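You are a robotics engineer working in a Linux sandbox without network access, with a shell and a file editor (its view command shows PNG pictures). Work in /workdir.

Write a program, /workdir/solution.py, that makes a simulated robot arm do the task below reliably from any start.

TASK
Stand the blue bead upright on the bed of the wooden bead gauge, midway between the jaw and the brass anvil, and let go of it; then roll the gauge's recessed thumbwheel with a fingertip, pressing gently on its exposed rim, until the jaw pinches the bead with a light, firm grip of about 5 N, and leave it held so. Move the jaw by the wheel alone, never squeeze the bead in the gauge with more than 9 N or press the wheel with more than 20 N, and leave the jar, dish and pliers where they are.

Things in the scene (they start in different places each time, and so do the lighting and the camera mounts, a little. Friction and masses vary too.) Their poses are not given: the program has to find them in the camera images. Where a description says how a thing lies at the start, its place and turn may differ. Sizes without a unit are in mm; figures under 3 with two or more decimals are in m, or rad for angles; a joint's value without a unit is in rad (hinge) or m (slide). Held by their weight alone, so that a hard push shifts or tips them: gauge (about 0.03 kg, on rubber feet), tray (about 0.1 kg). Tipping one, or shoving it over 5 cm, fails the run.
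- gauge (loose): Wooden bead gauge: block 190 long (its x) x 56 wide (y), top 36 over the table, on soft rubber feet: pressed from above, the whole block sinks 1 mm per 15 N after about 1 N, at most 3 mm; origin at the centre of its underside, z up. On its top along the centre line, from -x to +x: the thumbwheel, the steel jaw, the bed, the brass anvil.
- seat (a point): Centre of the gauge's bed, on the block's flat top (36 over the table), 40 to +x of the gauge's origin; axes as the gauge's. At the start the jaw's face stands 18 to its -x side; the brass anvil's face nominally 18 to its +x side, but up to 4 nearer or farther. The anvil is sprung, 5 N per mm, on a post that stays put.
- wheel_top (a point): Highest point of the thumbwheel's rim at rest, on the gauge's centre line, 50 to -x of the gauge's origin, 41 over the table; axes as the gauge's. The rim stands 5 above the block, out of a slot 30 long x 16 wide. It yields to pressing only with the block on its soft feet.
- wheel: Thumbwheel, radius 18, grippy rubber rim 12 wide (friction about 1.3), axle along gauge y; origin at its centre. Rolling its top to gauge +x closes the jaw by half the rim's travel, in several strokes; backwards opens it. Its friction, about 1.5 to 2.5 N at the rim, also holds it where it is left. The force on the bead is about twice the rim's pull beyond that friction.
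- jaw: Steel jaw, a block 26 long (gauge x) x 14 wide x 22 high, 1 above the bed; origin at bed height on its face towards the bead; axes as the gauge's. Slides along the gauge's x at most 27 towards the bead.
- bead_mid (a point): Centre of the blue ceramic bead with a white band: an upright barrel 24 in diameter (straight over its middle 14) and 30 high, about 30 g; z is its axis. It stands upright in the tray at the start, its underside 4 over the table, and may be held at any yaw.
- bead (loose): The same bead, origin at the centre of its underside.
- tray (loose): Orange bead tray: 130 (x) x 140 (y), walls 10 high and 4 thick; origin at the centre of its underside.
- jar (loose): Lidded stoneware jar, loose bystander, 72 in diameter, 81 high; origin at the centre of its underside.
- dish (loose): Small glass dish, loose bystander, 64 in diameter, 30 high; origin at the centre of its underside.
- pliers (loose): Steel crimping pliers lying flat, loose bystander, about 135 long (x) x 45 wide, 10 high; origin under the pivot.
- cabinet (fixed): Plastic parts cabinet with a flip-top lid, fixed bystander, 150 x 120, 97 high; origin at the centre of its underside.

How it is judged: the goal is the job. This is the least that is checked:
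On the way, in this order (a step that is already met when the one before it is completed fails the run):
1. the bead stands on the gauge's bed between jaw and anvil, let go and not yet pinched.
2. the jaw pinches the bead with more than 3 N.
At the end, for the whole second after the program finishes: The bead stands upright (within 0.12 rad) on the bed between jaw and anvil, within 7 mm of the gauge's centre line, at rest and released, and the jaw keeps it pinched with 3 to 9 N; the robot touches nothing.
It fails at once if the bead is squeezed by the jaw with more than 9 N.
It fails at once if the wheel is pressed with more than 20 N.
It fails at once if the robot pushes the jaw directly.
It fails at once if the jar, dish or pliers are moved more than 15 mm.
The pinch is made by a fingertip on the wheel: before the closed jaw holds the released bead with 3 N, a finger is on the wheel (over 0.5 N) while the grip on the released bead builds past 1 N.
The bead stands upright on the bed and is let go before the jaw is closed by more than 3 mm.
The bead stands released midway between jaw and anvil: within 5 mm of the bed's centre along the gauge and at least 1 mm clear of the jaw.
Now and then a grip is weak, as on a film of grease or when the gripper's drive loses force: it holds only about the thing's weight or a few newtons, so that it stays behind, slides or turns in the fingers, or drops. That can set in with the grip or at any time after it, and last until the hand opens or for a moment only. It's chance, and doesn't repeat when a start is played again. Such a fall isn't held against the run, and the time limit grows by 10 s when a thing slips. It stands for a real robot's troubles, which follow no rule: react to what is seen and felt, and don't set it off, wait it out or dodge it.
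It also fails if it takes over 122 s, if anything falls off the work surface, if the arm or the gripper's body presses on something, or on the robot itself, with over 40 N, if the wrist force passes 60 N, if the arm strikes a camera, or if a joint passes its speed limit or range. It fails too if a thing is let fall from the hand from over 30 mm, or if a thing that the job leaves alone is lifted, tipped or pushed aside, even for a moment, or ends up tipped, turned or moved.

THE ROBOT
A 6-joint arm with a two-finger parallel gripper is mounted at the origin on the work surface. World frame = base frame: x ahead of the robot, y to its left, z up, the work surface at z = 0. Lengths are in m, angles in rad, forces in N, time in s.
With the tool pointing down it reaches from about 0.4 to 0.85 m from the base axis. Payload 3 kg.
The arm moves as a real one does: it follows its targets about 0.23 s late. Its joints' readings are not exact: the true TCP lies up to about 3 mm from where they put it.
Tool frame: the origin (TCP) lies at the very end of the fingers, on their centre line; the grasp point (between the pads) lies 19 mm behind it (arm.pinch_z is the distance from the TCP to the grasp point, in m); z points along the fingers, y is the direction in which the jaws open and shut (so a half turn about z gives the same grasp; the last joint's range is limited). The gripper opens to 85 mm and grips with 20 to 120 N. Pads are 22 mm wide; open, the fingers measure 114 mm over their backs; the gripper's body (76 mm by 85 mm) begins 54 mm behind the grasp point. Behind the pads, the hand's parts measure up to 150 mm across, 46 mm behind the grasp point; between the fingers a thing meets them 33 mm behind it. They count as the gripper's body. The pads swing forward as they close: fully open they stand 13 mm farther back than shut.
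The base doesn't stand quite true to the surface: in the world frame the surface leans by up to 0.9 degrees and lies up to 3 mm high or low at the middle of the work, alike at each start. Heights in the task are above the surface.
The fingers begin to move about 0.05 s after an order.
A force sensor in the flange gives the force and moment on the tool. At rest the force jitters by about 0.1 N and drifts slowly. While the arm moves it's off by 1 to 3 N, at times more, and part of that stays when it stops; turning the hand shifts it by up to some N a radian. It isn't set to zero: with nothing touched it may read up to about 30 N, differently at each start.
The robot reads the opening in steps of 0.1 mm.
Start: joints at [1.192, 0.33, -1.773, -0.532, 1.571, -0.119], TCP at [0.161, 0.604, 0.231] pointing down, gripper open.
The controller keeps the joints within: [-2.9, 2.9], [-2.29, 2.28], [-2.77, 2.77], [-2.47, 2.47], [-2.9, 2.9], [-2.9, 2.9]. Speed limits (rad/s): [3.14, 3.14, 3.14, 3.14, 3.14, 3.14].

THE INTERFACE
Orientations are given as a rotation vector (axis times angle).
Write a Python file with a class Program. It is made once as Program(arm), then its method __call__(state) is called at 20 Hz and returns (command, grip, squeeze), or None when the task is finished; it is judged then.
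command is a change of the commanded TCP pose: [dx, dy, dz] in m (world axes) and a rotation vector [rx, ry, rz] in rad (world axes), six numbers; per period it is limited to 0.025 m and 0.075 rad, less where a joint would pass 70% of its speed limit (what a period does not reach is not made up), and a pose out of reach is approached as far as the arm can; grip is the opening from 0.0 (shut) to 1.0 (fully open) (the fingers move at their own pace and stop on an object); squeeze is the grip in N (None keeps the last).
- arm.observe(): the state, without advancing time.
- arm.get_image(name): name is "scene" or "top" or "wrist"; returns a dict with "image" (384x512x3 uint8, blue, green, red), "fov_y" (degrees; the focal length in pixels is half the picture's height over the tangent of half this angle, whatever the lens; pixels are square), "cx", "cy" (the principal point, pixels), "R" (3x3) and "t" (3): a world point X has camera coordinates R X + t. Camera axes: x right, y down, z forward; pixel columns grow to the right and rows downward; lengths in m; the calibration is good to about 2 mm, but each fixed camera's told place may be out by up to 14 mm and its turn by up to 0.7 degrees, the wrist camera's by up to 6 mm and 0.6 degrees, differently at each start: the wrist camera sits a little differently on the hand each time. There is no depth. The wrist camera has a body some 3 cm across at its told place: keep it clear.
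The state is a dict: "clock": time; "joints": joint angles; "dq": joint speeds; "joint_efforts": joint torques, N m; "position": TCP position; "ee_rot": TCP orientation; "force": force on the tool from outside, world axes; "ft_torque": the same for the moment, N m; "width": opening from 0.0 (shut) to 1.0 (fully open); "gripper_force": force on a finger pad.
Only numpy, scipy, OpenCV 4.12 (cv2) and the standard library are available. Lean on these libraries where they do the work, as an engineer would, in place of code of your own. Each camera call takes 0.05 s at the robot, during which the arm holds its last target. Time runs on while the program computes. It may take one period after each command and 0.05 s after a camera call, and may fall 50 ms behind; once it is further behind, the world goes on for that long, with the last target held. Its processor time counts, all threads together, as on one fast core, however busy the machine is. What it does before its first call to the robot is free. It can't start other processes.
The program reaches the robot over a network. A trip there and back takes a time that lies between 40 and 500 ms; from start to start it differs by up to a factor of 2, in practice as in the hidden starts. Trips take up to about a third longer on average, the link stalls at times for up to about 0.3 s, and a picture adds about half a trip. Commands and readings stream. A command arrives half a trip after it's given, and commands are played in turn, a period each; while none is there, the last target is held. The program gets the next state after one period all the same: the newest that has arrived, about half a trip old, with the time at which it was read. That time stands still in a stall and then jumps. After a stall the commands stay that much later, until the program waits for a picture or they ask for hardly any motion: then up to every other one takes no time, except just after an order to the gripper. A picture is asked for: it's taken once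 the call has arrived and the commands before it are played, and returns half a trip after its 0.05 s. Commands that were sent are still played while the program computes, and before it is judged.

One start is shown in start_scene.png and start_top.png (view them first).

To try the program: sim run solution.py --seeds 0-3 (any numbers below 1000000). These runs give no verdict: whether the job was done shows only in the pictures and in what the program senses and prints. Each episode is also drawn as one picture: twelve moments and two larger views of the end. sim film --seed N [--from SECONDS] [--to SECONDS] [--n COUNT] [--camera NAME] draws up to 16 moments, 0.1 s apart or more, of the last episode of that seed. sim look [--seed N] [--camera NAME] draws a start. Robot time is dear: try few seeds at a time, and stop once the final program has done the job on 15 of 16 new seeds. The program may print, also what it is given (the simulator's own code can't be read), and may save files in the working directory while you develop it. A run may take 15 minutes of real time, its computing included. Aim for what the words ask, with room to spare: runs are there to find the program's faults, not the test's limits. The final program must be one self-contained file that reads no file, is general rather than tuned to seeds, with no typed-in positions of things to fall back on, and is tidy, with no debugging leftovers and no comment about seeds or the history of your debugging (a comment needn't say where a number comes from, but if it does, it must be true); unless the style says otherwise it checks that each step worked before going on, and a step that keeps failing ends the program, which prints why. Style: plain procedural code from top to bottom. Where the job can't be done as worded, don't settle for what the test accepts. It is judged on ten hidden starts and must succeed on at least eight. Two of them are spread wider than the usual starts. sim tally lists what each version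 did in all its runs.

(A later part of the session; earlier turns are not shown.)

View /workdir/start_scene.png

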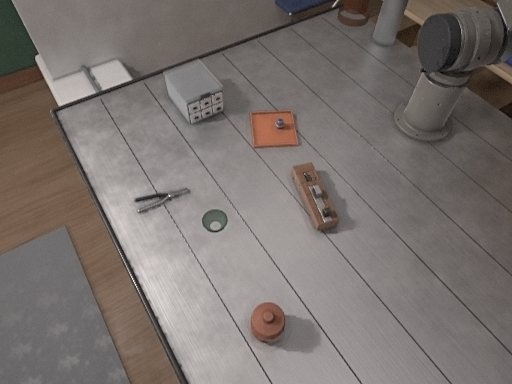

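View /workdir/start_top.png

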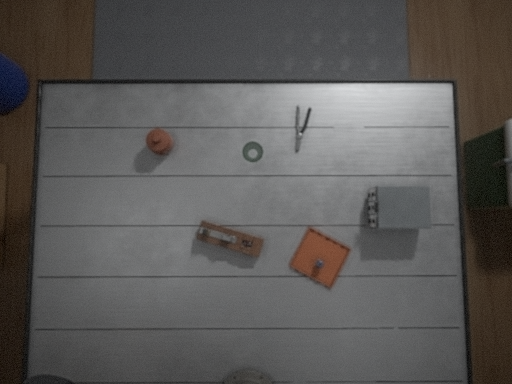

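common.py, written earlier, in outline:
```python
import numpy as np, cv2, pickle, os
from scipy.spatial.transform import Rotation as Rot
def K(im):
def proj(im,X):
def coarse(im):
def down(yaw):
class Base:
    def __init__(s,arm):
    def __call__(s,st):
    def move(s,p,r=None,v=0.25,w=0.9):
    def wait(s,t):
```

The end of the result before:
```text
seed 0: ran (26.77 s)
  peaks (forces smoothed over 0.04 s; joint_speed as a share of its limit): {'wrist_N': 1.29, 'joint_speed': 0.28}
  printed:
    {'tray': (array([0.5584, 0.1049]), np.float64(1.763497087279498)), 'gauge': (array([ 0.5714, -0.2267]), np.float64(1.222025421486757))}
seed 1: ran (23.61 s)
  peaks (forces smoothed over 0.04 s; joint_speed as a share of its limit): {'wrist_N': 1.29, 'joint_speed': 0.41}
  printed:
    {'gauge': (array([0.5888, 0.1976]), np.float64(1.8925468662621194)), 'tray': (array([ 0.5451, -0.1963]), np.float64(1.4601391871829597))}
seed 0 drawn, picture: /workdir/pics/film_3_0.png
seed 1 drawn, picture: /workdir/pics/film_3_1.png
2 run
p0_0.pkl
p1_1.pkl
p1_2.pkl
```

```bash
cd /workdir; cat > show.py <<'E'
import sys,pickle,cv2,numpy as np
def mosaic(ims,n=3,sc=1,out='m.png'):
    ims=[cv2.resize(i,None,fx=sc,fy=sc,interpolation=cv2.INTER_CUBIC) for i in ims]
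    while len(ims)%n: ims.append(0*ims[0])
    cv2.imwrite(out,np.vstack([np.hstack(ims[i:i+n]) for i in range(0,len(ims),n)]))
if __name__=='__main__':
    ims=[]
    for f in sys.argv[1:]:
        ims+=[i['image'] for i in pickle.load(open(f,'rb'))[1] if i['tag'] not in('top','scene')]
    mosaic(ims,4 if len(ims)>9 else 3)
E
python3 show.py d/p1_1.pkl d/p1_2.pkl
```

View /workdir/m.png

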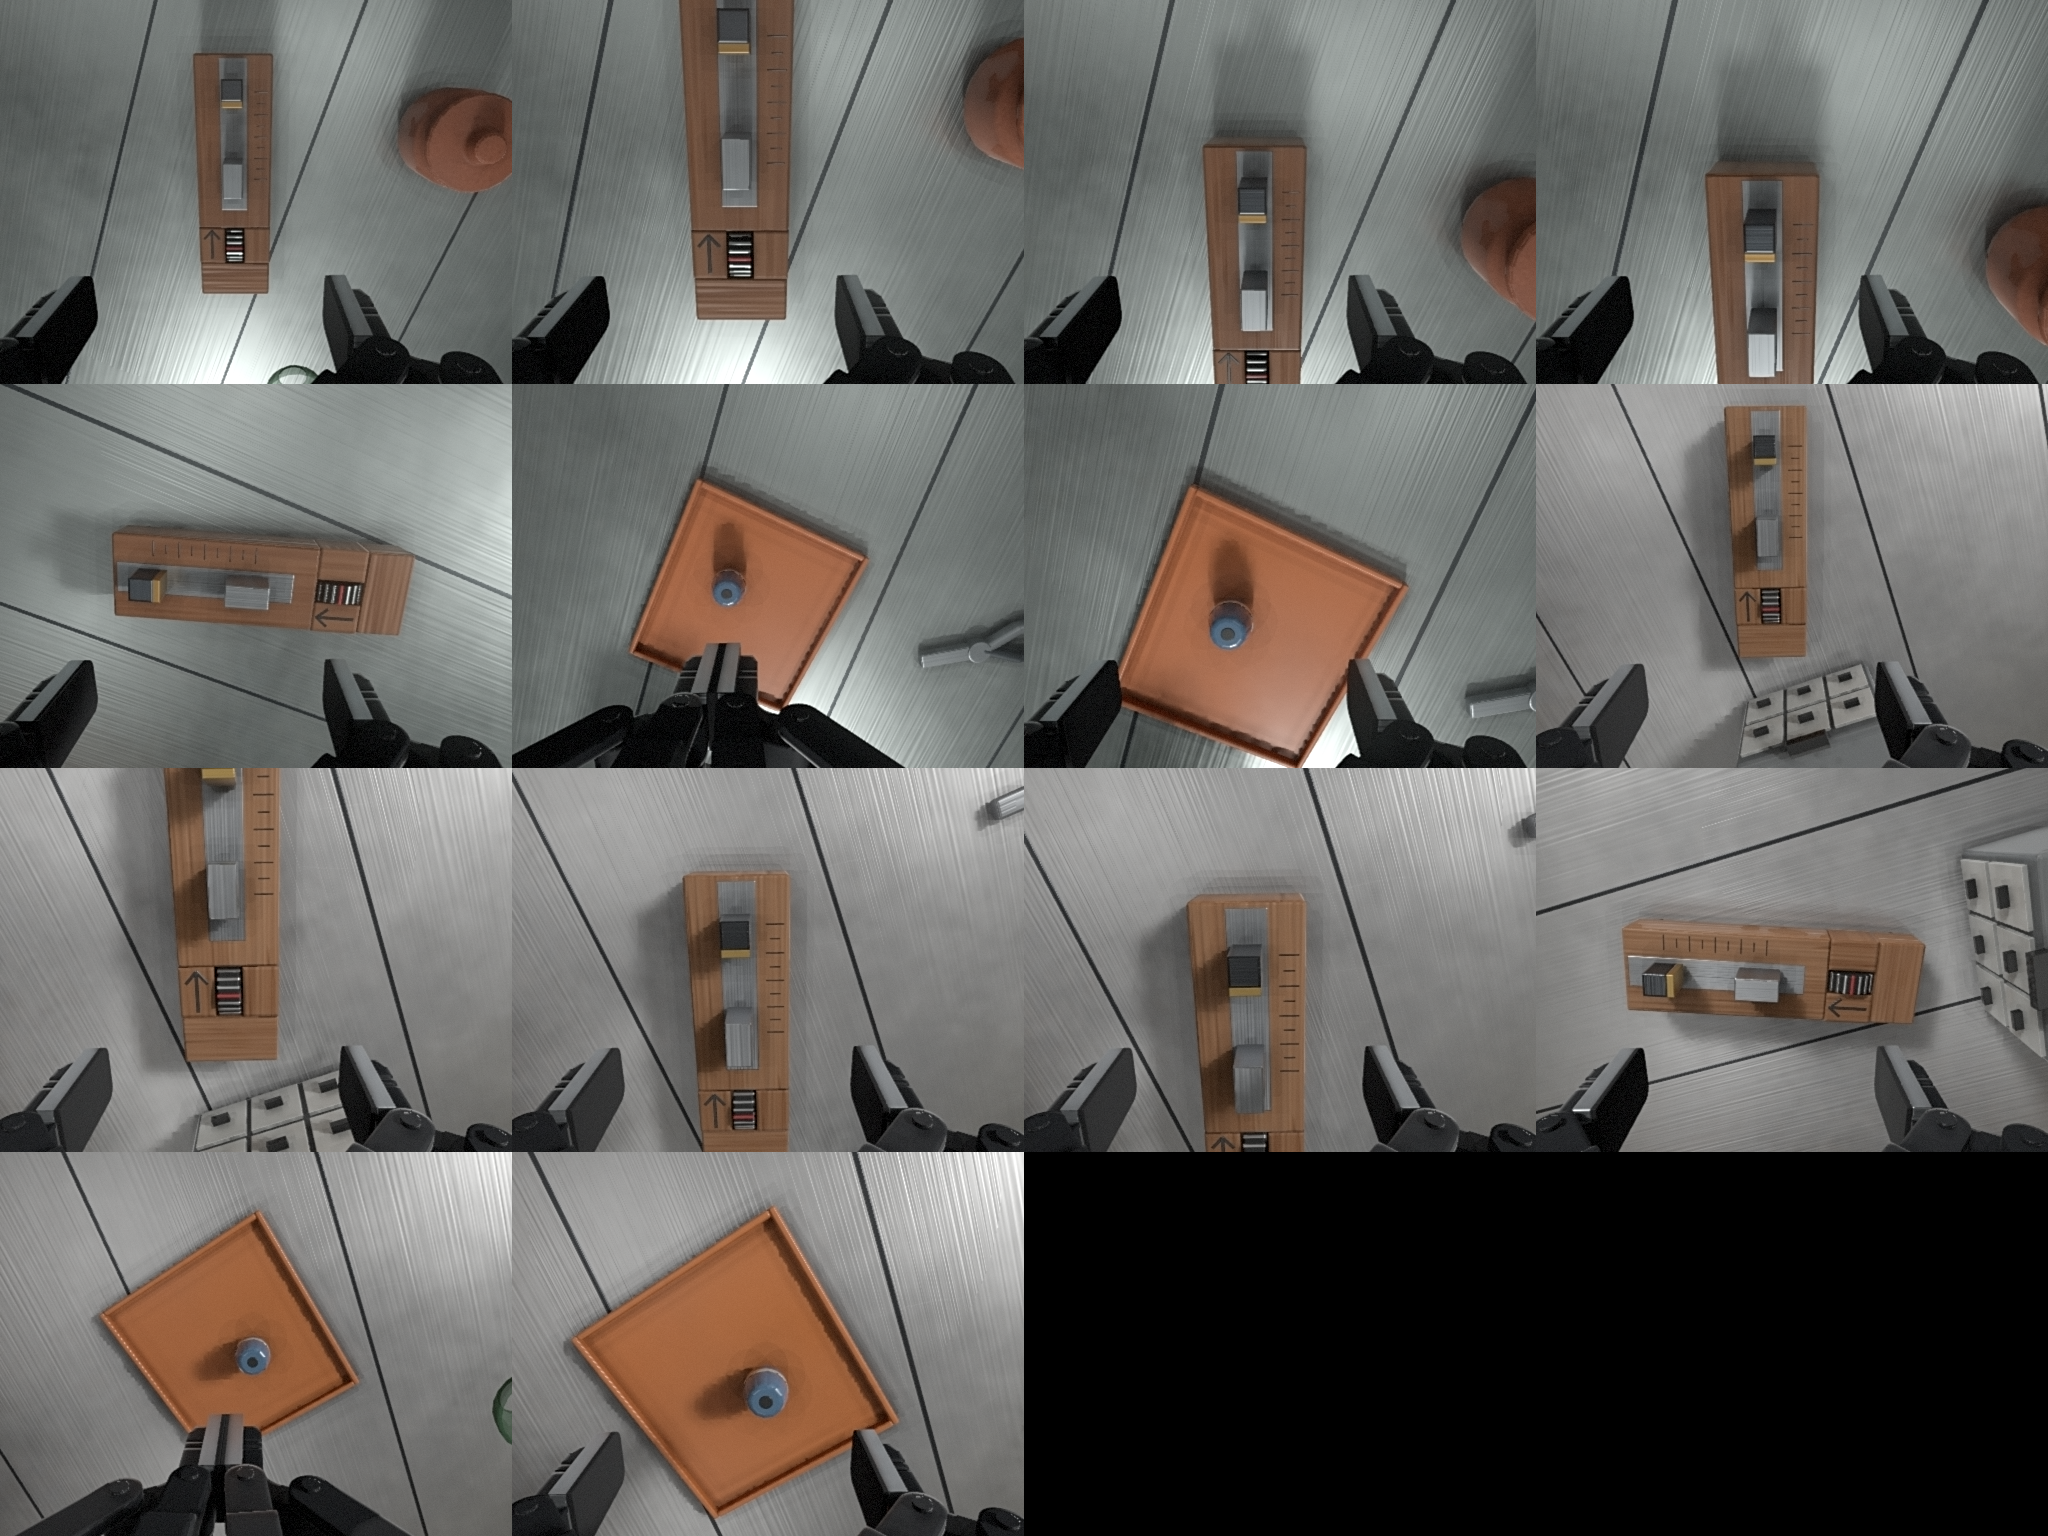

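```bash
cd /workdir; cat > a1.py <<'E'
from common import *
from show import mosaic
import matplotlib
E
python3 a1.py; cat > a1.py <<'E'
from common import *
from show import mosaic
out=[]
for f in ('d/p1_1.pkl','d/p1_2.pkl'):
    log,ims=pickle.load(open(f,'rb'))
    for im in ims[2:]:
        st=im['st'];R=Rot.from_rotvec(st['ee_rot']).as_matrix()
        print(im['fov_y'],im['cx'],im['cy'],R.T@(-np.array(im['R']).T@im['t']-st['position']),Rot.from_matrix(R.T@np.array(im['R']).T).as_rotvec(),st['position']-im['cmd'],st['force'],st['joints'][5])
    out+=[ims[4]['image'][100:,130:330],ims[5]['image'][100:,130:330]]
for l in log[::4][:70]: print('%.2f'%l['clock'],l['cmd'],l['position'],l['force'])
mosaic(out,4,2.5)
E
python3 a1.py
```

View /workdir/m.png

```text
52.43970839411073 253.61569833525294 196.4440905824017 [ 0.0772  0.013  -0.1426] [-0.243  -0.2438  1.5575] [0.     0.0003 0.0006] [ 1.5538 -5.5618 -2.7387] -1.7208352988348679
52.43970839411073 253.61569833525294 196.4440905824017 [ 0.0772  0.013  -0.1427] [-0.243  -0.2437  1.5575] [0.     0.0003 0.0006] [ 2.9416 -5.6894 -2.3352] -1.768651759649657
52.43970839411073 253.61569833525294 196.4440905824017 [ 0.0771  0.0129 -0.1416] [-0.2417 -0.2449  1.5574] [-0.0006  0.0001 -0.0001] [ 2.5941 -6.1348 -3.3248] -1.6403037688842914
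52.43970839411073 253.61569833525294 196.4440905824017 [ 0.0772  0.013  -0.1427] [-0.2431 -0.2436  1.5576] [0.0001 0.0003 0.0006] [ 2.8033 -6.2942 -3.0813] -1.6241098196122399
52.43970839411073 253.61569833525294 196.4440905824017 [ 0.0772  0.0129 -0.1426] [-0.2418 -0.2446  1.5573] [-0.0003  0.0002  0.0005] [-2.6478 -7.7886 -3.4994] -0.18828908023527596
52.43970839411073 253.61569833525294 196.4440905824017 [ 0.0772  0.013  -0.1427] [-0.2433 -0.2438  1.5577] [-0.0001  0.0001  0.0006] [ 2.189  -5.8126 -3.1735] -2.3667570177895283
52.43970839411073 253.61569833525294 196.4440905824017 [ 0.0771  0.013  -0.1427] [-0.243  -0.2438  1.5576] [0.0001 0.0003 0.0006] [ 2.2502 -5.8197 -2.8761] -2.3668021486822335
52.43970839411073 253.61569833525294 196.4440905824017 [ 0.0772  0.013  -0.1426] [-0.2429 -0.2438  1.5576] [0.     0.0003 0.0006] [  5.0051   8.609  -12.9184] -1.7532056262299853
52.43970839411073 253.61569833525294 196.4440905824017 [ 0.0772  0.013  -0.1427] [-0.243  -0.2438  1.5575] [0.     0.0003 0.0006] [  5.1148   7.6433 -12.3589] -1.8011613553164023
52.43970839411073 253.61569833525294 196.4440905824017 [ 0.0771  0.013  -0.1425] [-0.2429 -0.2439  1.5576] [0.0002 0.0002 0.0008] [  4.2088   7.7486 -12.8508] -1.6721217614302841
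52.43970839411073 253.61569833525294 196.4440905824017 [ 0.0772  0.013  -0.1426] [-0.243  -0.2438  1.5576] [0.     0.0003 0.0006] [  4.028    8.1421 -12.208 ] -1.6557840923866092
52.43970839411073 253.61569833525294 196.4440905824017 [ 0.0772  0.0129 -0.1426] [-0.2418 -0.2445  1.5573] [-0.0003  0.0005  0.0004] [  8.2162   1.8475 -13.5682] -0.2205093262219936
52.43970839411073 253.61569833525294 196.4440905824017 [ 0.0772  0.013  -0.1426] [-0.243  -0.2437  1.5576] [0.     0.     0.0006] [  4.7364   7.4205 -12.941 ] -1.1674599415469227
52.43970839411073 253.61569833525294 196.4440905824017 [ 0.0772  0.0131 -0.1427] [-0.243  -0.2437  1.5576] [0.     0.0003 0.0006] [  4.2197   7.8769 -12.5998] -1.1674377109967826
0.00 [0.1606 0.6038 0.2307] [0.1606 0.6038 0.2307] [  4.3104   7.6537 -12.7796]
1.47 [0.162  0.6007 0.2306] [0.1605 0.6038 0.2307] [  4.3458   7.7199 -12.648 ]
1.63 [0.1662 0.5918 0.23  ] [0.1605 0.6038 0.2307] [  4.2561   7.4277 -12.5915]
1.86 [0.173  0.5775 0.2292] [0.1605 0.6038 0.2307] [  4.2292   7.31   -12.8911]
2.07 [0.1822 0.5583 0.228 ] [0.1605 0.6036 0.2315] [  4.3098   7.829  -13.3471]
2.23 [0.1935 0.5345 0.2266] [0.1617 0.5985 0.2308] [  3.0315   8.7864 -13.1304]
2.45 [0.2067 0.5067 0.2249] [0.1684 0.5866 0.2302] [  3.6584   9.008  -13.1527]
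2.64 [0.2217 0.4753 0.2231] [0.1762 0.5712 0.2294] [  4.3105   8.3757 -13.046 ]
2.83 [0.2382 0.4406 0.221 ] [0.1858 0.5515 0.2283] [  4.121    8.7807 -13.2217]
3.06 [0.256  0.4032 0.2188] [0.1993 0.5233 0.2267] [  4.8196   8.4766 -12.8484]
3.27 [0.2749 0.3635 0.2164] [0.214  0.4928 0.2249] [  3.8935   8.2776 -12.2198]
3.45 [0.2946 0.3219 0.2139] [0.2283 0.4629 0.2232] [  3.4585   8.5457 -11.8972]
3.65 [0.3151 0.2789 0.2113] [0.2454 0.4273 0.2211] [  3.2176   8.8165 -13.3719]
3.85 [0.336  0.2349 0.2087] [0.2636 0.3892 0.2189] [  4.1569   7.8422 -12.4564]
4.07 [0.3572 0.1903 0.206 ] [0.2845 0.3455 0.2162] [  3.8904   7.9429 -11.9981]
4.27 [0.3785 0.1457 0.2034] [0.3046 0.3034 0.2137] [  3.9245   7.7583 -13.0977]
4.46 [0.3996 0.1013 0.2007] [0.3244 0.2619 0.2111] [  4.9224   8.6155 -12.8924]
4.63 [0.4203 0.0578 0.1981] [0.3427 0.2234 0.2088] [  4.2646   8.6876 -13.3743]
4.86 [0.4404 0.0154 0.1956] [0.3666 0.1735 0.2063] [  4.2775   7.4058 -13.809 ]
5.07 [ 0.4598 -0.0253  0.1932] [0.3878 0.1272 0.2049] [  4.1608   7.591  -13.7469]
5.27 [ 0.4782 -0.0639  0.1908] [0.4057 0.0833 0.1995] [  4.86     7.3908 -12.9574]
5.44 [ 0.4953 -0.1     0.1887] [0.4236 0.0459 0.1975] [  3.8061   7.9732 -12.4471]
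5.62 [ 0.5111 -0.1331  0.1867] [0.4417 0.0078 0.1955] [  4.2148   8.5753 -13.6534]
5.86 [ 0.5252 -0.1628  0.1849] [ 0.4638 -0.0386  0.1931] [  4.6973   7.6548 -12.7688]
6.06 [ 0.5375 -0.1886  0.1834] [ 0.4817 -0.0761  0.1911] [  4.988    8.4464 -13.2511]
6.27 [ 0.5478 -0.2102  0.1821] [ 0.4993 -0.1125  0.1896] [  3.3316   7.6368 -13.3466]
6.47 [ 0.5558 -0.227   0.1811] [ 0.5158 -0.1448  0.1896] [  3.3364   7.7757 -12.9988]
6.65 [ 0.5613 -0.2387  0.1804] [ 0.5281 -0.1707  0.1882] [  5.0844   7.7871 -13.4063]
6.85 [ 0.5642 -0.2447  0.18  ] [ 0.54   -0.1953  0.1861] [  5.1596   8.269  -12.4363]
7.06 [ 0.5646 -0.2455  0.18  ] [ 0.5505 -0.2163  0.1832] [  3.849    8.3863 -12.5605]
7.25 [ 0.5646 -0.2455  0.18  ] [ 0.5574 -0.2307  0.1817] [  4.3173   7.6013 -14.2203]
7.47 [ 0.5646 -0.2455  0.18  ] [ 0.5622 -0.2409  0.1809] [  4.9048   7.8858 -13.3908]
7.66 [ 0.5646 -0.2455  0.18  ] [ 0.5641 -0.2442  0.1806] [  4.8173   8.5874 -13.2486]
8.64 [ 0.5637 -0.2479  0.173 ] [ 0.5646 -0.2452  0.1806] [  4.6721   8.5329 -13.0352]
8.84 [ 0.5587 -0.2615  0.1346] [ 0.5646 -0.2452  0.1806] [  4.939    8.5177 -12.9022]
9.02 [ 0.5545 -0.273   0.1019] [ 0.5646 -0.2452  0.1806] [  4.9149   8.6075 -12.9395]
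9.22 [ 0.5543 -0.2737  0.1   ] [ 0.5643 -0.247   0.1763] [  3.3806   7.9901 -12.9177]
9.43 [ 0.5543 -0.2737  0.1   ] [ 0.5628 -0.2573  0.152 ] [  4.2673   8.5437 -11.8013]
9.62 [ 0.5543 -0.2737  0.1   ] [ 0.5587 -0.2685  0.1202] [  5.5845   8.1162 -12.7943]
9.81 [ 0.5543 -0.2737  0.1   ] [ 0.556  -0.2729  0.1056] [  4.8428   7.3332 -12.3672]
10.79 [ 0.5602 -0.2574  0.1   ] [ 0.5543 -0.2734  0.1006] [  4.6826   7.7991 -12.4091]
11.01 [ 0.5757 -0.2147  0.1   ] [ 0.5543 -0.2734  0.1006] [  4.8054   7.9208 -12.3554]
11.21 [ 0.5816 -0.1985  0.1   ] [ 0.5543 -0.2734  0.1006] [  4.7874   7.9257 -12.4373]
11.39 [ 0.5816 -0.1985  0.1   ] [ 0.5551 -0.2695  0.0997] [  4.2078   6.275  -12.9551]
11.61 [ 0.5816 -0.1985  0.1   ] [ 0.5683 -0.2332  0.0974] [  3.7375   7.3884 -12.9961]
11.78 [ 0.5816 -0.1985  0.1   ] [ 0.577  -0.2089  0.0972] [  4.8823   8.0498 -13.1184]
12.76 [ 0.5818 -0.198   0.0986] [ 0.5818 -0.1983  0.1008] [  4.1471   7.6087 -12.7084]
12.94 [ 0.5844 -0.191   0.08  ] [ 0.5818 -0.1983  0.1008] [  4.1608   7.6956 -12.9019]
13.17 [ 0.5851 -0.1891  0.075 ] [ 0.5818 -0.1983  0.1008] [  4.1785   7.9121 -12.6839]
13.33 [ 0.5851 -0.1891  0.075 ] [ 0.5818 -0.1983  0.1008] [  3.633    7.3576 -12.9733]
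13.57 [ 0.5851 -0.1891  0.075 ] [ 0.5842 -0.1935  0.0899] [  3.9094   7.3124 -12.7415]
13.73 [ 0.5851 -0.1891  0.075 ] [ 0.5848 -0.1902  0.08  ] [  5.2081   7.9165 -12.8745]
14.69 [ 0.5833 -0.1938  0.0819] [ 0.5851 -0.1888  0.0756] [  3.8904   7.8908 -12.3971]
14.92 [ 0.5749 -0.2169  0.1157] [ 0.5851 -0.1888  0.0756] [  4.0965   7.7316 -12.4774]
15.12 [ 0.5714 -0.2267  0.13  ] [ 0.5851 -0.1888  0.0756] [  3.8172   7.8976 -12.3454]
15.32 [ 0.5714 -0.2267  0.13  ] [ 0.5846 -0.189   0.0778] [  4.4774   9.6572 -14.025 ]
15.50 [ 0.5714 -0.2267  0.13  ] [ 0.5767 -0.2013  0.0959] [  4.6417   7.6394 -13.4232]
15.72 [ 0.5714 -0.2267  0.13  ] [ 0.5719 -0.2178  0.1198] [  4.9788   8.1029 -12.7485]
15.93 [ 0.5714 -0.2267  0.13  ] [ 0.5712 -0.2241  0.1278] [  4.9581   8.9124 -14.2094]
16.12 [ 0.5714 -0.2267  0.13  ] [ 0.5711 -0.2257  0.1296] [  4.7746   8.0663 -13.65  ]
16.30 [ 0.5714 -0.2267  0.13  ] [ 0.5711 -0.2258  0.1297] [  5.3919   7.0658 -13.784 ]
16.52 [ 0.5714 -0.2267  0.13  ] [ 0.5711 -0.2259  0.1298] [  5.8542   7.397  -13.203 ]
16.72 [ 0.5714 -0.2267  0.13  ] [ 0.5711 -0.2258  0.1297] [  6.3617   7.7033 -14.0172]
16.92 [ 0.5714 -0.2267  0.13  ] [ 0.5711 -0.2258  0.1297] [  7.5056   6.1891 -13.7633]
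17.12 [ 0.5714 -0.2267  0.13  ] [ 0.5711 -0.2258  0.1298] [  7.2456   5.4839 -12.4167]
17.32 [ 0.5714 -0.2267  0.13  ] [ 0.5711 -0.2259  0.1298] [  7.6661   4.5137 -13.4715]
17.52 [ 0.5714 -0.2267  0.13  ] [ 0.5711 -0.2258  0.1298] [  7.8602   4.6759 -14.2482]
17.73 [ 0.5714 -0.2267  0.13  ] [ 0.5711 -0.2258  0.1298] [  7.7322   3.7054 -13.8268]
17.91 [ 0.5714 -0.2267  0.13  ] [ 0.5711 -0.2258  0.1297] [  8.597    2.6327 -13.6033]
18.10 [ 0.5714 -0.2267  0.13  ] [ 0.5711 -0.2258  0.1297] [  8.0774   1.9033 -13.186 ]
Traceback (most recent call last):
  File "/workdir/a1.py", line 3, in <module>
    import matplotlib
ModuleNotFoundError: No module named 'matplotlib'
```

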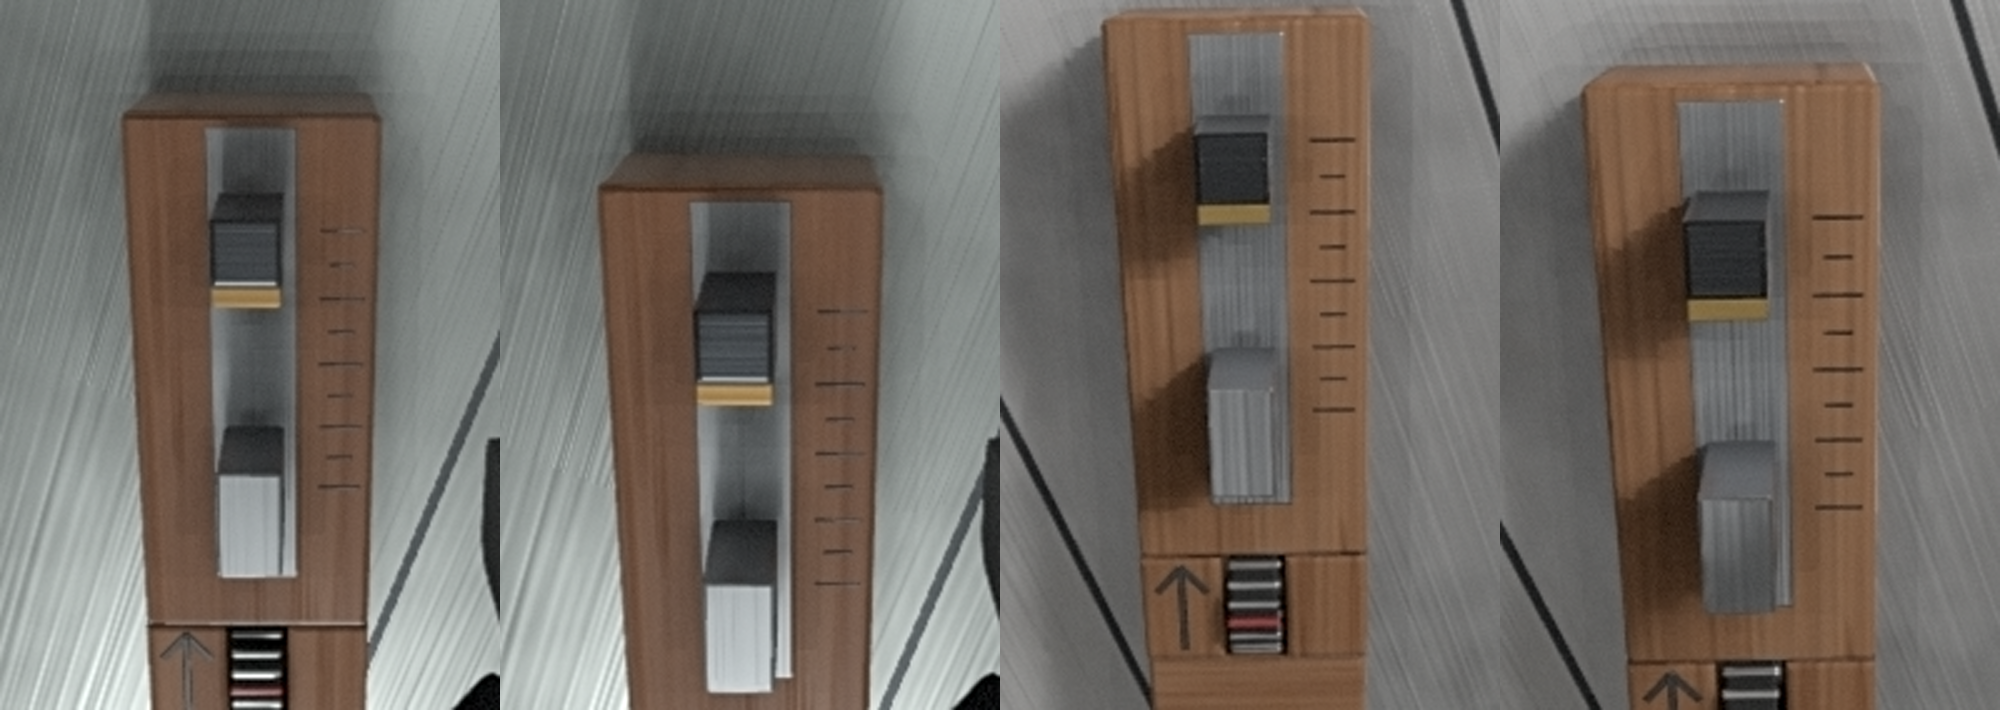

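```bash
cd /workdir; cat > a2.py <<'E'
from common import *
from show import mosaic
from scipy.optimize import least_squares
from scipy.ndimage import map_coordinates, gaussian_filter1d
def P(im,x,G):
    R=Rot.from_rotvec([x[4],x[5],0])*Rot.from_rotvec([0,0,x[3]])
    W=R.apply(G)+x[:3]
    c=Rot.from_rotvec(x[9:12]).apply(W@np.array(im['R']).T+im['t'])+x[6:9]
    n=c[:,:2]/c[:,2:]; n=n*(1+x[12]*(n**2).sum(1,keepdims=True))*(1+x[13])
    k=K(im); return n*k[0,0]+k[:2,2]
def campos(im,x):
    R=Rot.from_rotvec([x[4],x[5],0])*Rot.from_rotvec([0,0,x[3]])
    return R.inv().apply(-np.array(im['R']).T@im['t']-x[:3])
def edges(im,x,rng):
    I=im['image'].astype('f4'); S=I[...,2]-I[...,0]
    C=campos(im,x); out=[]
    for ax,sg in((0,1),(0,-1),(1,1),(1,-1)):
        half=[.095,.028]
        if C[ax]*sg>half[ax]: continue
        for t in np.arange(-half[1-ax]+.004,half[1-ax]-.003,.004):
            g=np.zeros(3); g[ax]=sg*half[ax]; g[1-ax]=t; n=np.zeros(3); n[ax]=sg
            s=np.arange(-rng,rng,.0001)
            uv=P(im,x,g+s[:,None]*n)
            if uv.min()<2 or uv[:,0].max()>509 or uv[:,1].max()>381: continue
            v=map_coordinates(S,uv.T[::-1],order=1); d=-gaussian_filter1d(v,8,order=1)
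            k=d.argmax()
            if d[k]<0.6 or k in(0,len(s)-1):continue
            tt=np.zeros(3);tt[1-ax]=.001
            out.append((g,g+tt,uv[k]))
    return [np.array(a) for a in zip(*out)]
def rect(im,x,z=0,res=.0002):
    X,Y=np.meshgrid(np.arange(-.105,.105,res),np.arange(.035,-.035,-res))
    uv=P(im,x,np.c_[X.ravel(),Y.ravel(),0*X.ravel()+z]).reshape(*X.shape,2).astype('f4')
    return cv2.remap(im['image'],uv,None,cv2.INTER_CUBIC)
out=[]
for f in ('d/p1_1.pkl','d/p1_2.pkl'):
    log,ims=pickle.load(open(f,'rb'))
    g,a=coarse(ims[2])['gauge']; vs=ims[2:7]
    x=np.zeros(14); x[:4]=*g,.036,a
    sig=np.array([1,1,.01,1,.01,.01,.004,.004,.004,.006,.006,.006,.1,.0001]); x0=x.copy()
    for it,rng in enumerate((.015,.01,.004,.003)):
        V=vs if it else vs[:1]
        E=[edges(im,x,rng) for im in V]
        def res(x):
            r=[]
            for im,(g,g2,uv) in zip(V,E):
                a=P(im,x,g); t=P(im,x,g2)-a; t/=np.linalg.norm(t,axis=1,keepdims=True)
                r.append((uv-a)[:,0]*t[:,1]-(uv-a)[:,1]*t[:,0])
            return np.r_[np.concatenate(r),(x-x0)/sig]
        r=least_squares(res,x,loss='soft_l1',f_scale=.5,x_scale=np.minimum(sig,.01)); x=r.x
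        print(x,np.median(abs(r.fun)),[len(e[0]) for e in E])
    out+=[rect(im,x) for im in vs]
mosaic([out[i+j] for i in range(5) for j in(0,5)],2)
E
python3 a2.py
```

View /workdir/m.png

```text
[ 0.5943  0.1734  0.0335  1.8868 -0.0105 -0.0024  0.     -0.0001  0.0003 -0.0021  0.0002  0.0001  0.0254 -0.    ] 0.126657567426484 [116]
[ 0.5973  0.1785  0.0335  1.8809 -0.0046 -0.0138 -0.0023  0.0029  0.0009 -0.0038 -0.0064 -0.0083  0.0028  0.    ] 0.14657936062850152 [116, 101, 76, 60, 70]
[ 0.5973  0.1785  0.0335  1.8808 -0.0048 -0.0139 -0.0024  0.0029  0.0009 -0.0037 -0.0063 -0.0084  0.0039  0.    ] 0.1669918649609464 [116, 101, 76, 60, 72]
[ 0.5973  0.1785  0.0335  1.8809 -0.0045 -0.0147 -0.0024  0.003   0.0009 -0.0035 -0.0064 -0.0083  0.0041  0.    ] 0.1631678829252265 [116, 101, 76, 60, 72]
[ 0.5672 -0.2303  0.0359  1.2338 -0.0008  0.0022  0.     -0.      0.     -0.0005 -0.0006 -0.0002  0.0005 -0.    ] 0.1162653536588382 [116]
[ 0.5684 -0.2256  0.0352  1.2286 -0.001   0.0086  0.0044  0.0031  0.0008 -0.0047 -0.0129 -0.0095 -0.0102 -0.    ] 0.11871516572699217 [118, 91, 86, 70, 72]
[ 0.5684 -0.2255  0.0352  1.2285 -0.0023  0.0065  0.0044  0.0031  0.0008 -0.0046 -0.0127 -0.0095 -0.0098 -0.    ] 0.1354442298579488 [118, 91, 86, 70, 72]
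[ 0.5684 -0.2255  0.0352  1.2285 -0.0025  0.0053  0.0044  0.0031  0.0008 -0.0047 -0.0127 -0.0095 -0.0089 -0.    ] 0.1396413669668692 [118, 91, 86, 70, 72]
```

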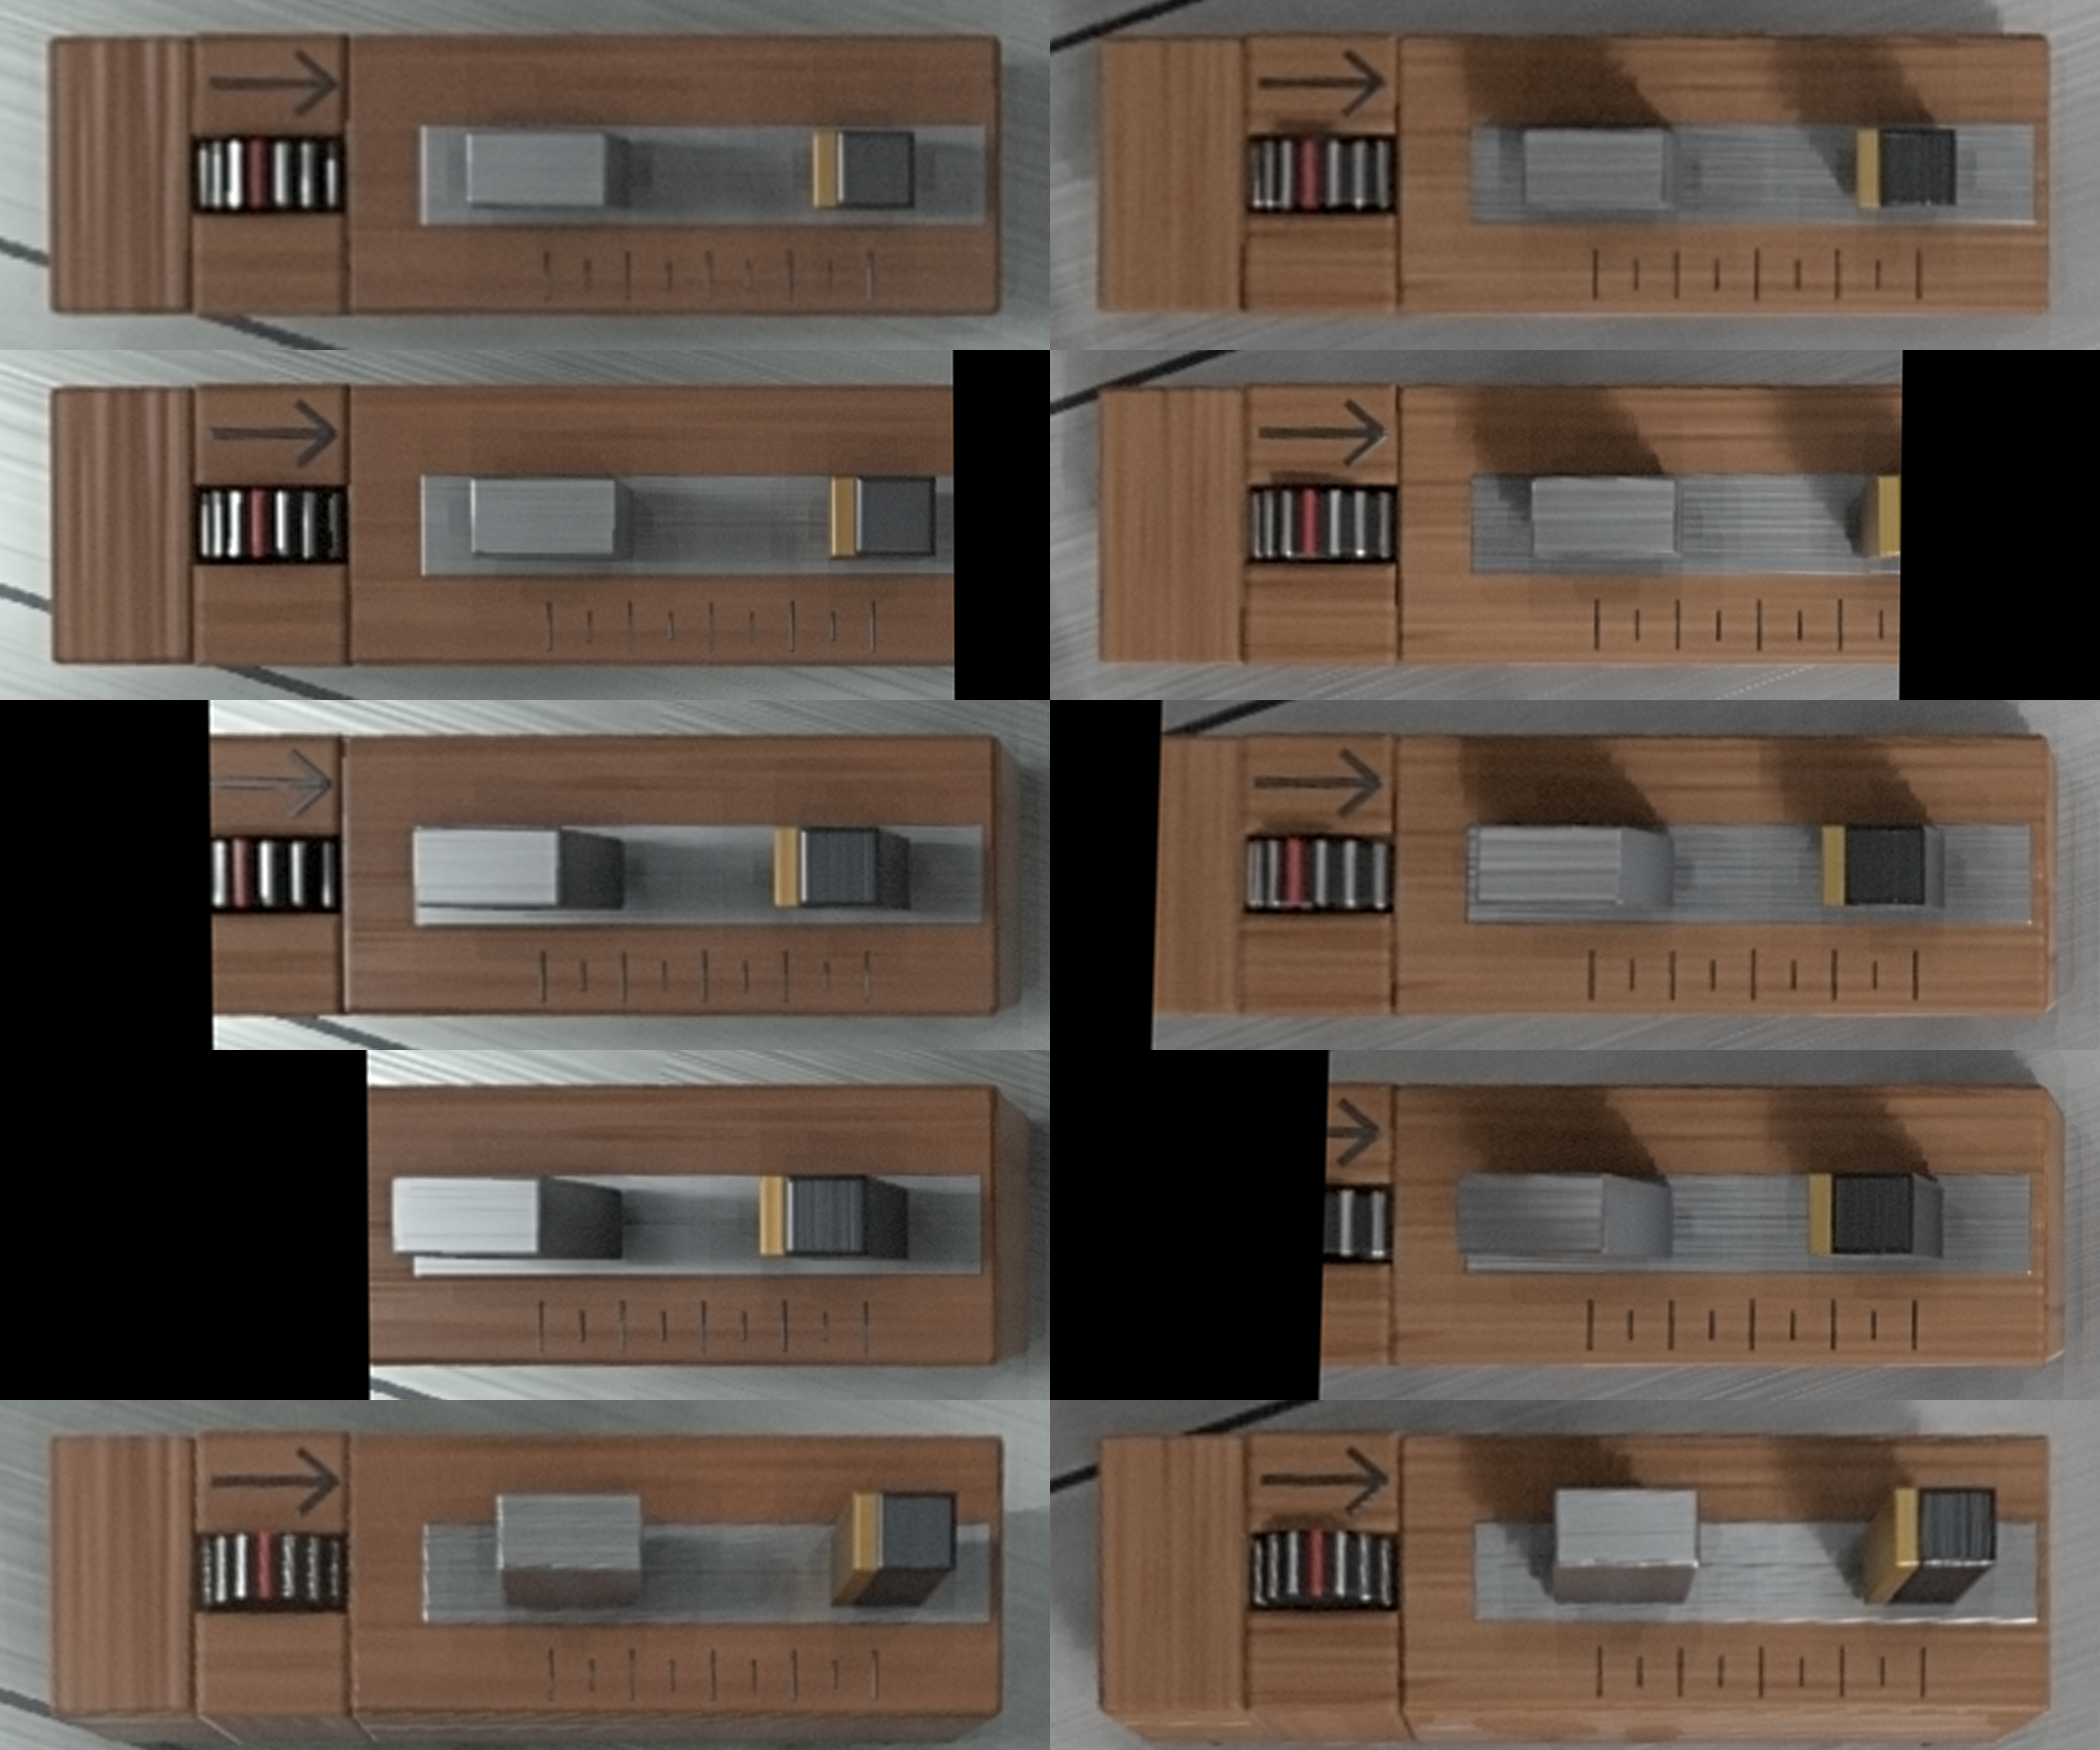

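```bash
cd /workdir; python3 - <<'E'
s=open('a2.py').read()
a=s.index("    for ax,sg in((0,1)"); b=s.index("            s=np.arange(-rng")
s=s[:a]+'''    L=[]
    for ax,sg in((0,1),(0,-1),(1,1),(1,-1)):
        half=[.095,.028]
        if C[ax]*sg>half[ax]: continue
        for t in np.arange(-half[1-ax]+.004,half[1-ax]-.003,.004):
            g=np.zeros(3); g[ax]=sg*half[ax]; g[1-ax]=t; n=np.zeros(3); n[ax]=sg
            L.append((g,n,ax))
    if rng<.005:
        for y in np.arange(-.008,.0081,.002):
            if C[0]<.09: L.append((np.array([-.02,y,0]),np.array([1,0,0]),0))
            if C[0]>.05: L.append((np.array([.092,y,0]),np.array([-1,0,0]),0))
    for g,n,ax in L:
        if 1:
'''+s[b:]
s=s.replace("(.015,.01,.004,.003)","(.015,.01,.004,.003,.002)").replace(".1,.0001])",".03,.01])")
s=s.replace("out+=[rect(im,x) for im in vs]","out+=[rect(im,x,.023) for im in vs];print([campos(im,x) for im in vs])")
open('a2.py','w').write(s)
E
python3 a2.py
```

View /workdir/m.png

```text
[ 0.5942  0.1737  0.0341  1.887  -0.0121 -0.0027  0.     -0.0001  0.0003 -0.0022  0.0003  0.0001  0.007  -0.0009] 0.13480297095569835 [116]
[ 0.5974  0.1785  0.033   1.8809 -0.0043 -0.0129 -0.0024  0.0032  0.001  -0.0033 -0.0062 -0.0082  0.001   0.0027] 0.14904548097922632 [116, 101, 76, 60, 71]
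[ 0.5975  0.1782  0.0321  1.8805 -0.0008 -0.012  -0.0026  0.0041  0.0012 -0.001  -0.006  -0.0081  0.0019  0.0072] 0.16815397233242194 [134, 110, 85, 69, 81]
[ 0.5975  0.1782  0.032   1.8806 -0.0008 -0.0115 -0.0025  0.0041  0.0013 -0.0011 -0.0061 -0.0081  0.0008  0.0076] 0.1724308598905242 [134, 112, 85, 69, 81]
[ 0.5975  0.1782  0.0321  1.8805 -0.0011 -0.0122 -0.0026  0.0041  0.0013 -0.0009 -0.006  -0.0081  0.0001  0.0073] 0.14403235525306254 [134, 112, 85, 69, 81]
[array([ 0.0772, -0.0132,  0.2914]), array([ 0.0476, -0.0128,  0.2114]), array([ 0.1275, -0.0112,  0.21  ]), array([ 0.1376, -0.0114,  0.1869]), array([ 0.0139, -0.078 ,  0.2403])]
[ 0.5673 -0.2302  0.036   1.2338 -0.0008  0.0022  0.     -0.      0.     -0.0005 -0.0006 -0.0002  0.0002 -0.0003] 0.11686566654073136 [116]
[ 0.5684 -0.2256  0.0355  1.2286 -0.0012  0.0083  0.0045  0.0029  0.0007 -0.005  -0.013  -0.0095 -0.0068 -0.002 ] 0.1255712414565069 [118, 91, 86, 70, 72]
[ 0.5684 -0.226   0.0348  1.2281  0.0028  0.0043  0.0043  0.0039  0.0009 -0.0026 -0.0128 -0.0093  0.0088 -0.0006] 0.1487484065264426 [136, 100, 95, 79, 81]
[ 0.5684 -0.226   0.0348  1.2282  0.0027  0.0038  0.0043  0.0039  0.0009 -0.0025 -0.0129 -0.0093  0.0078 -0.0007] 0.16512730861621316 [136, 100, 95, 79, 81]
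[ 0.5684 -0.226   0.0348  1.2282  0.0024  0.0028  0.0043  0.0039  0.0009 -0.0026 -0.0128 -0.0093  0.0088 -0.0007] 0.13819495247866395 [136, 100, 95, 79, 81]
[array([ 0.0579, -0.0153,  0.2885]), array([ 0.0278, -0.0155,  0.2086]), array([ 0.1077, -0.016 ,  0.2085]), array([ 0.1178, -0.016 ,  0.1834]), array([-0.0068, -0.0797,  0.2385])]
```

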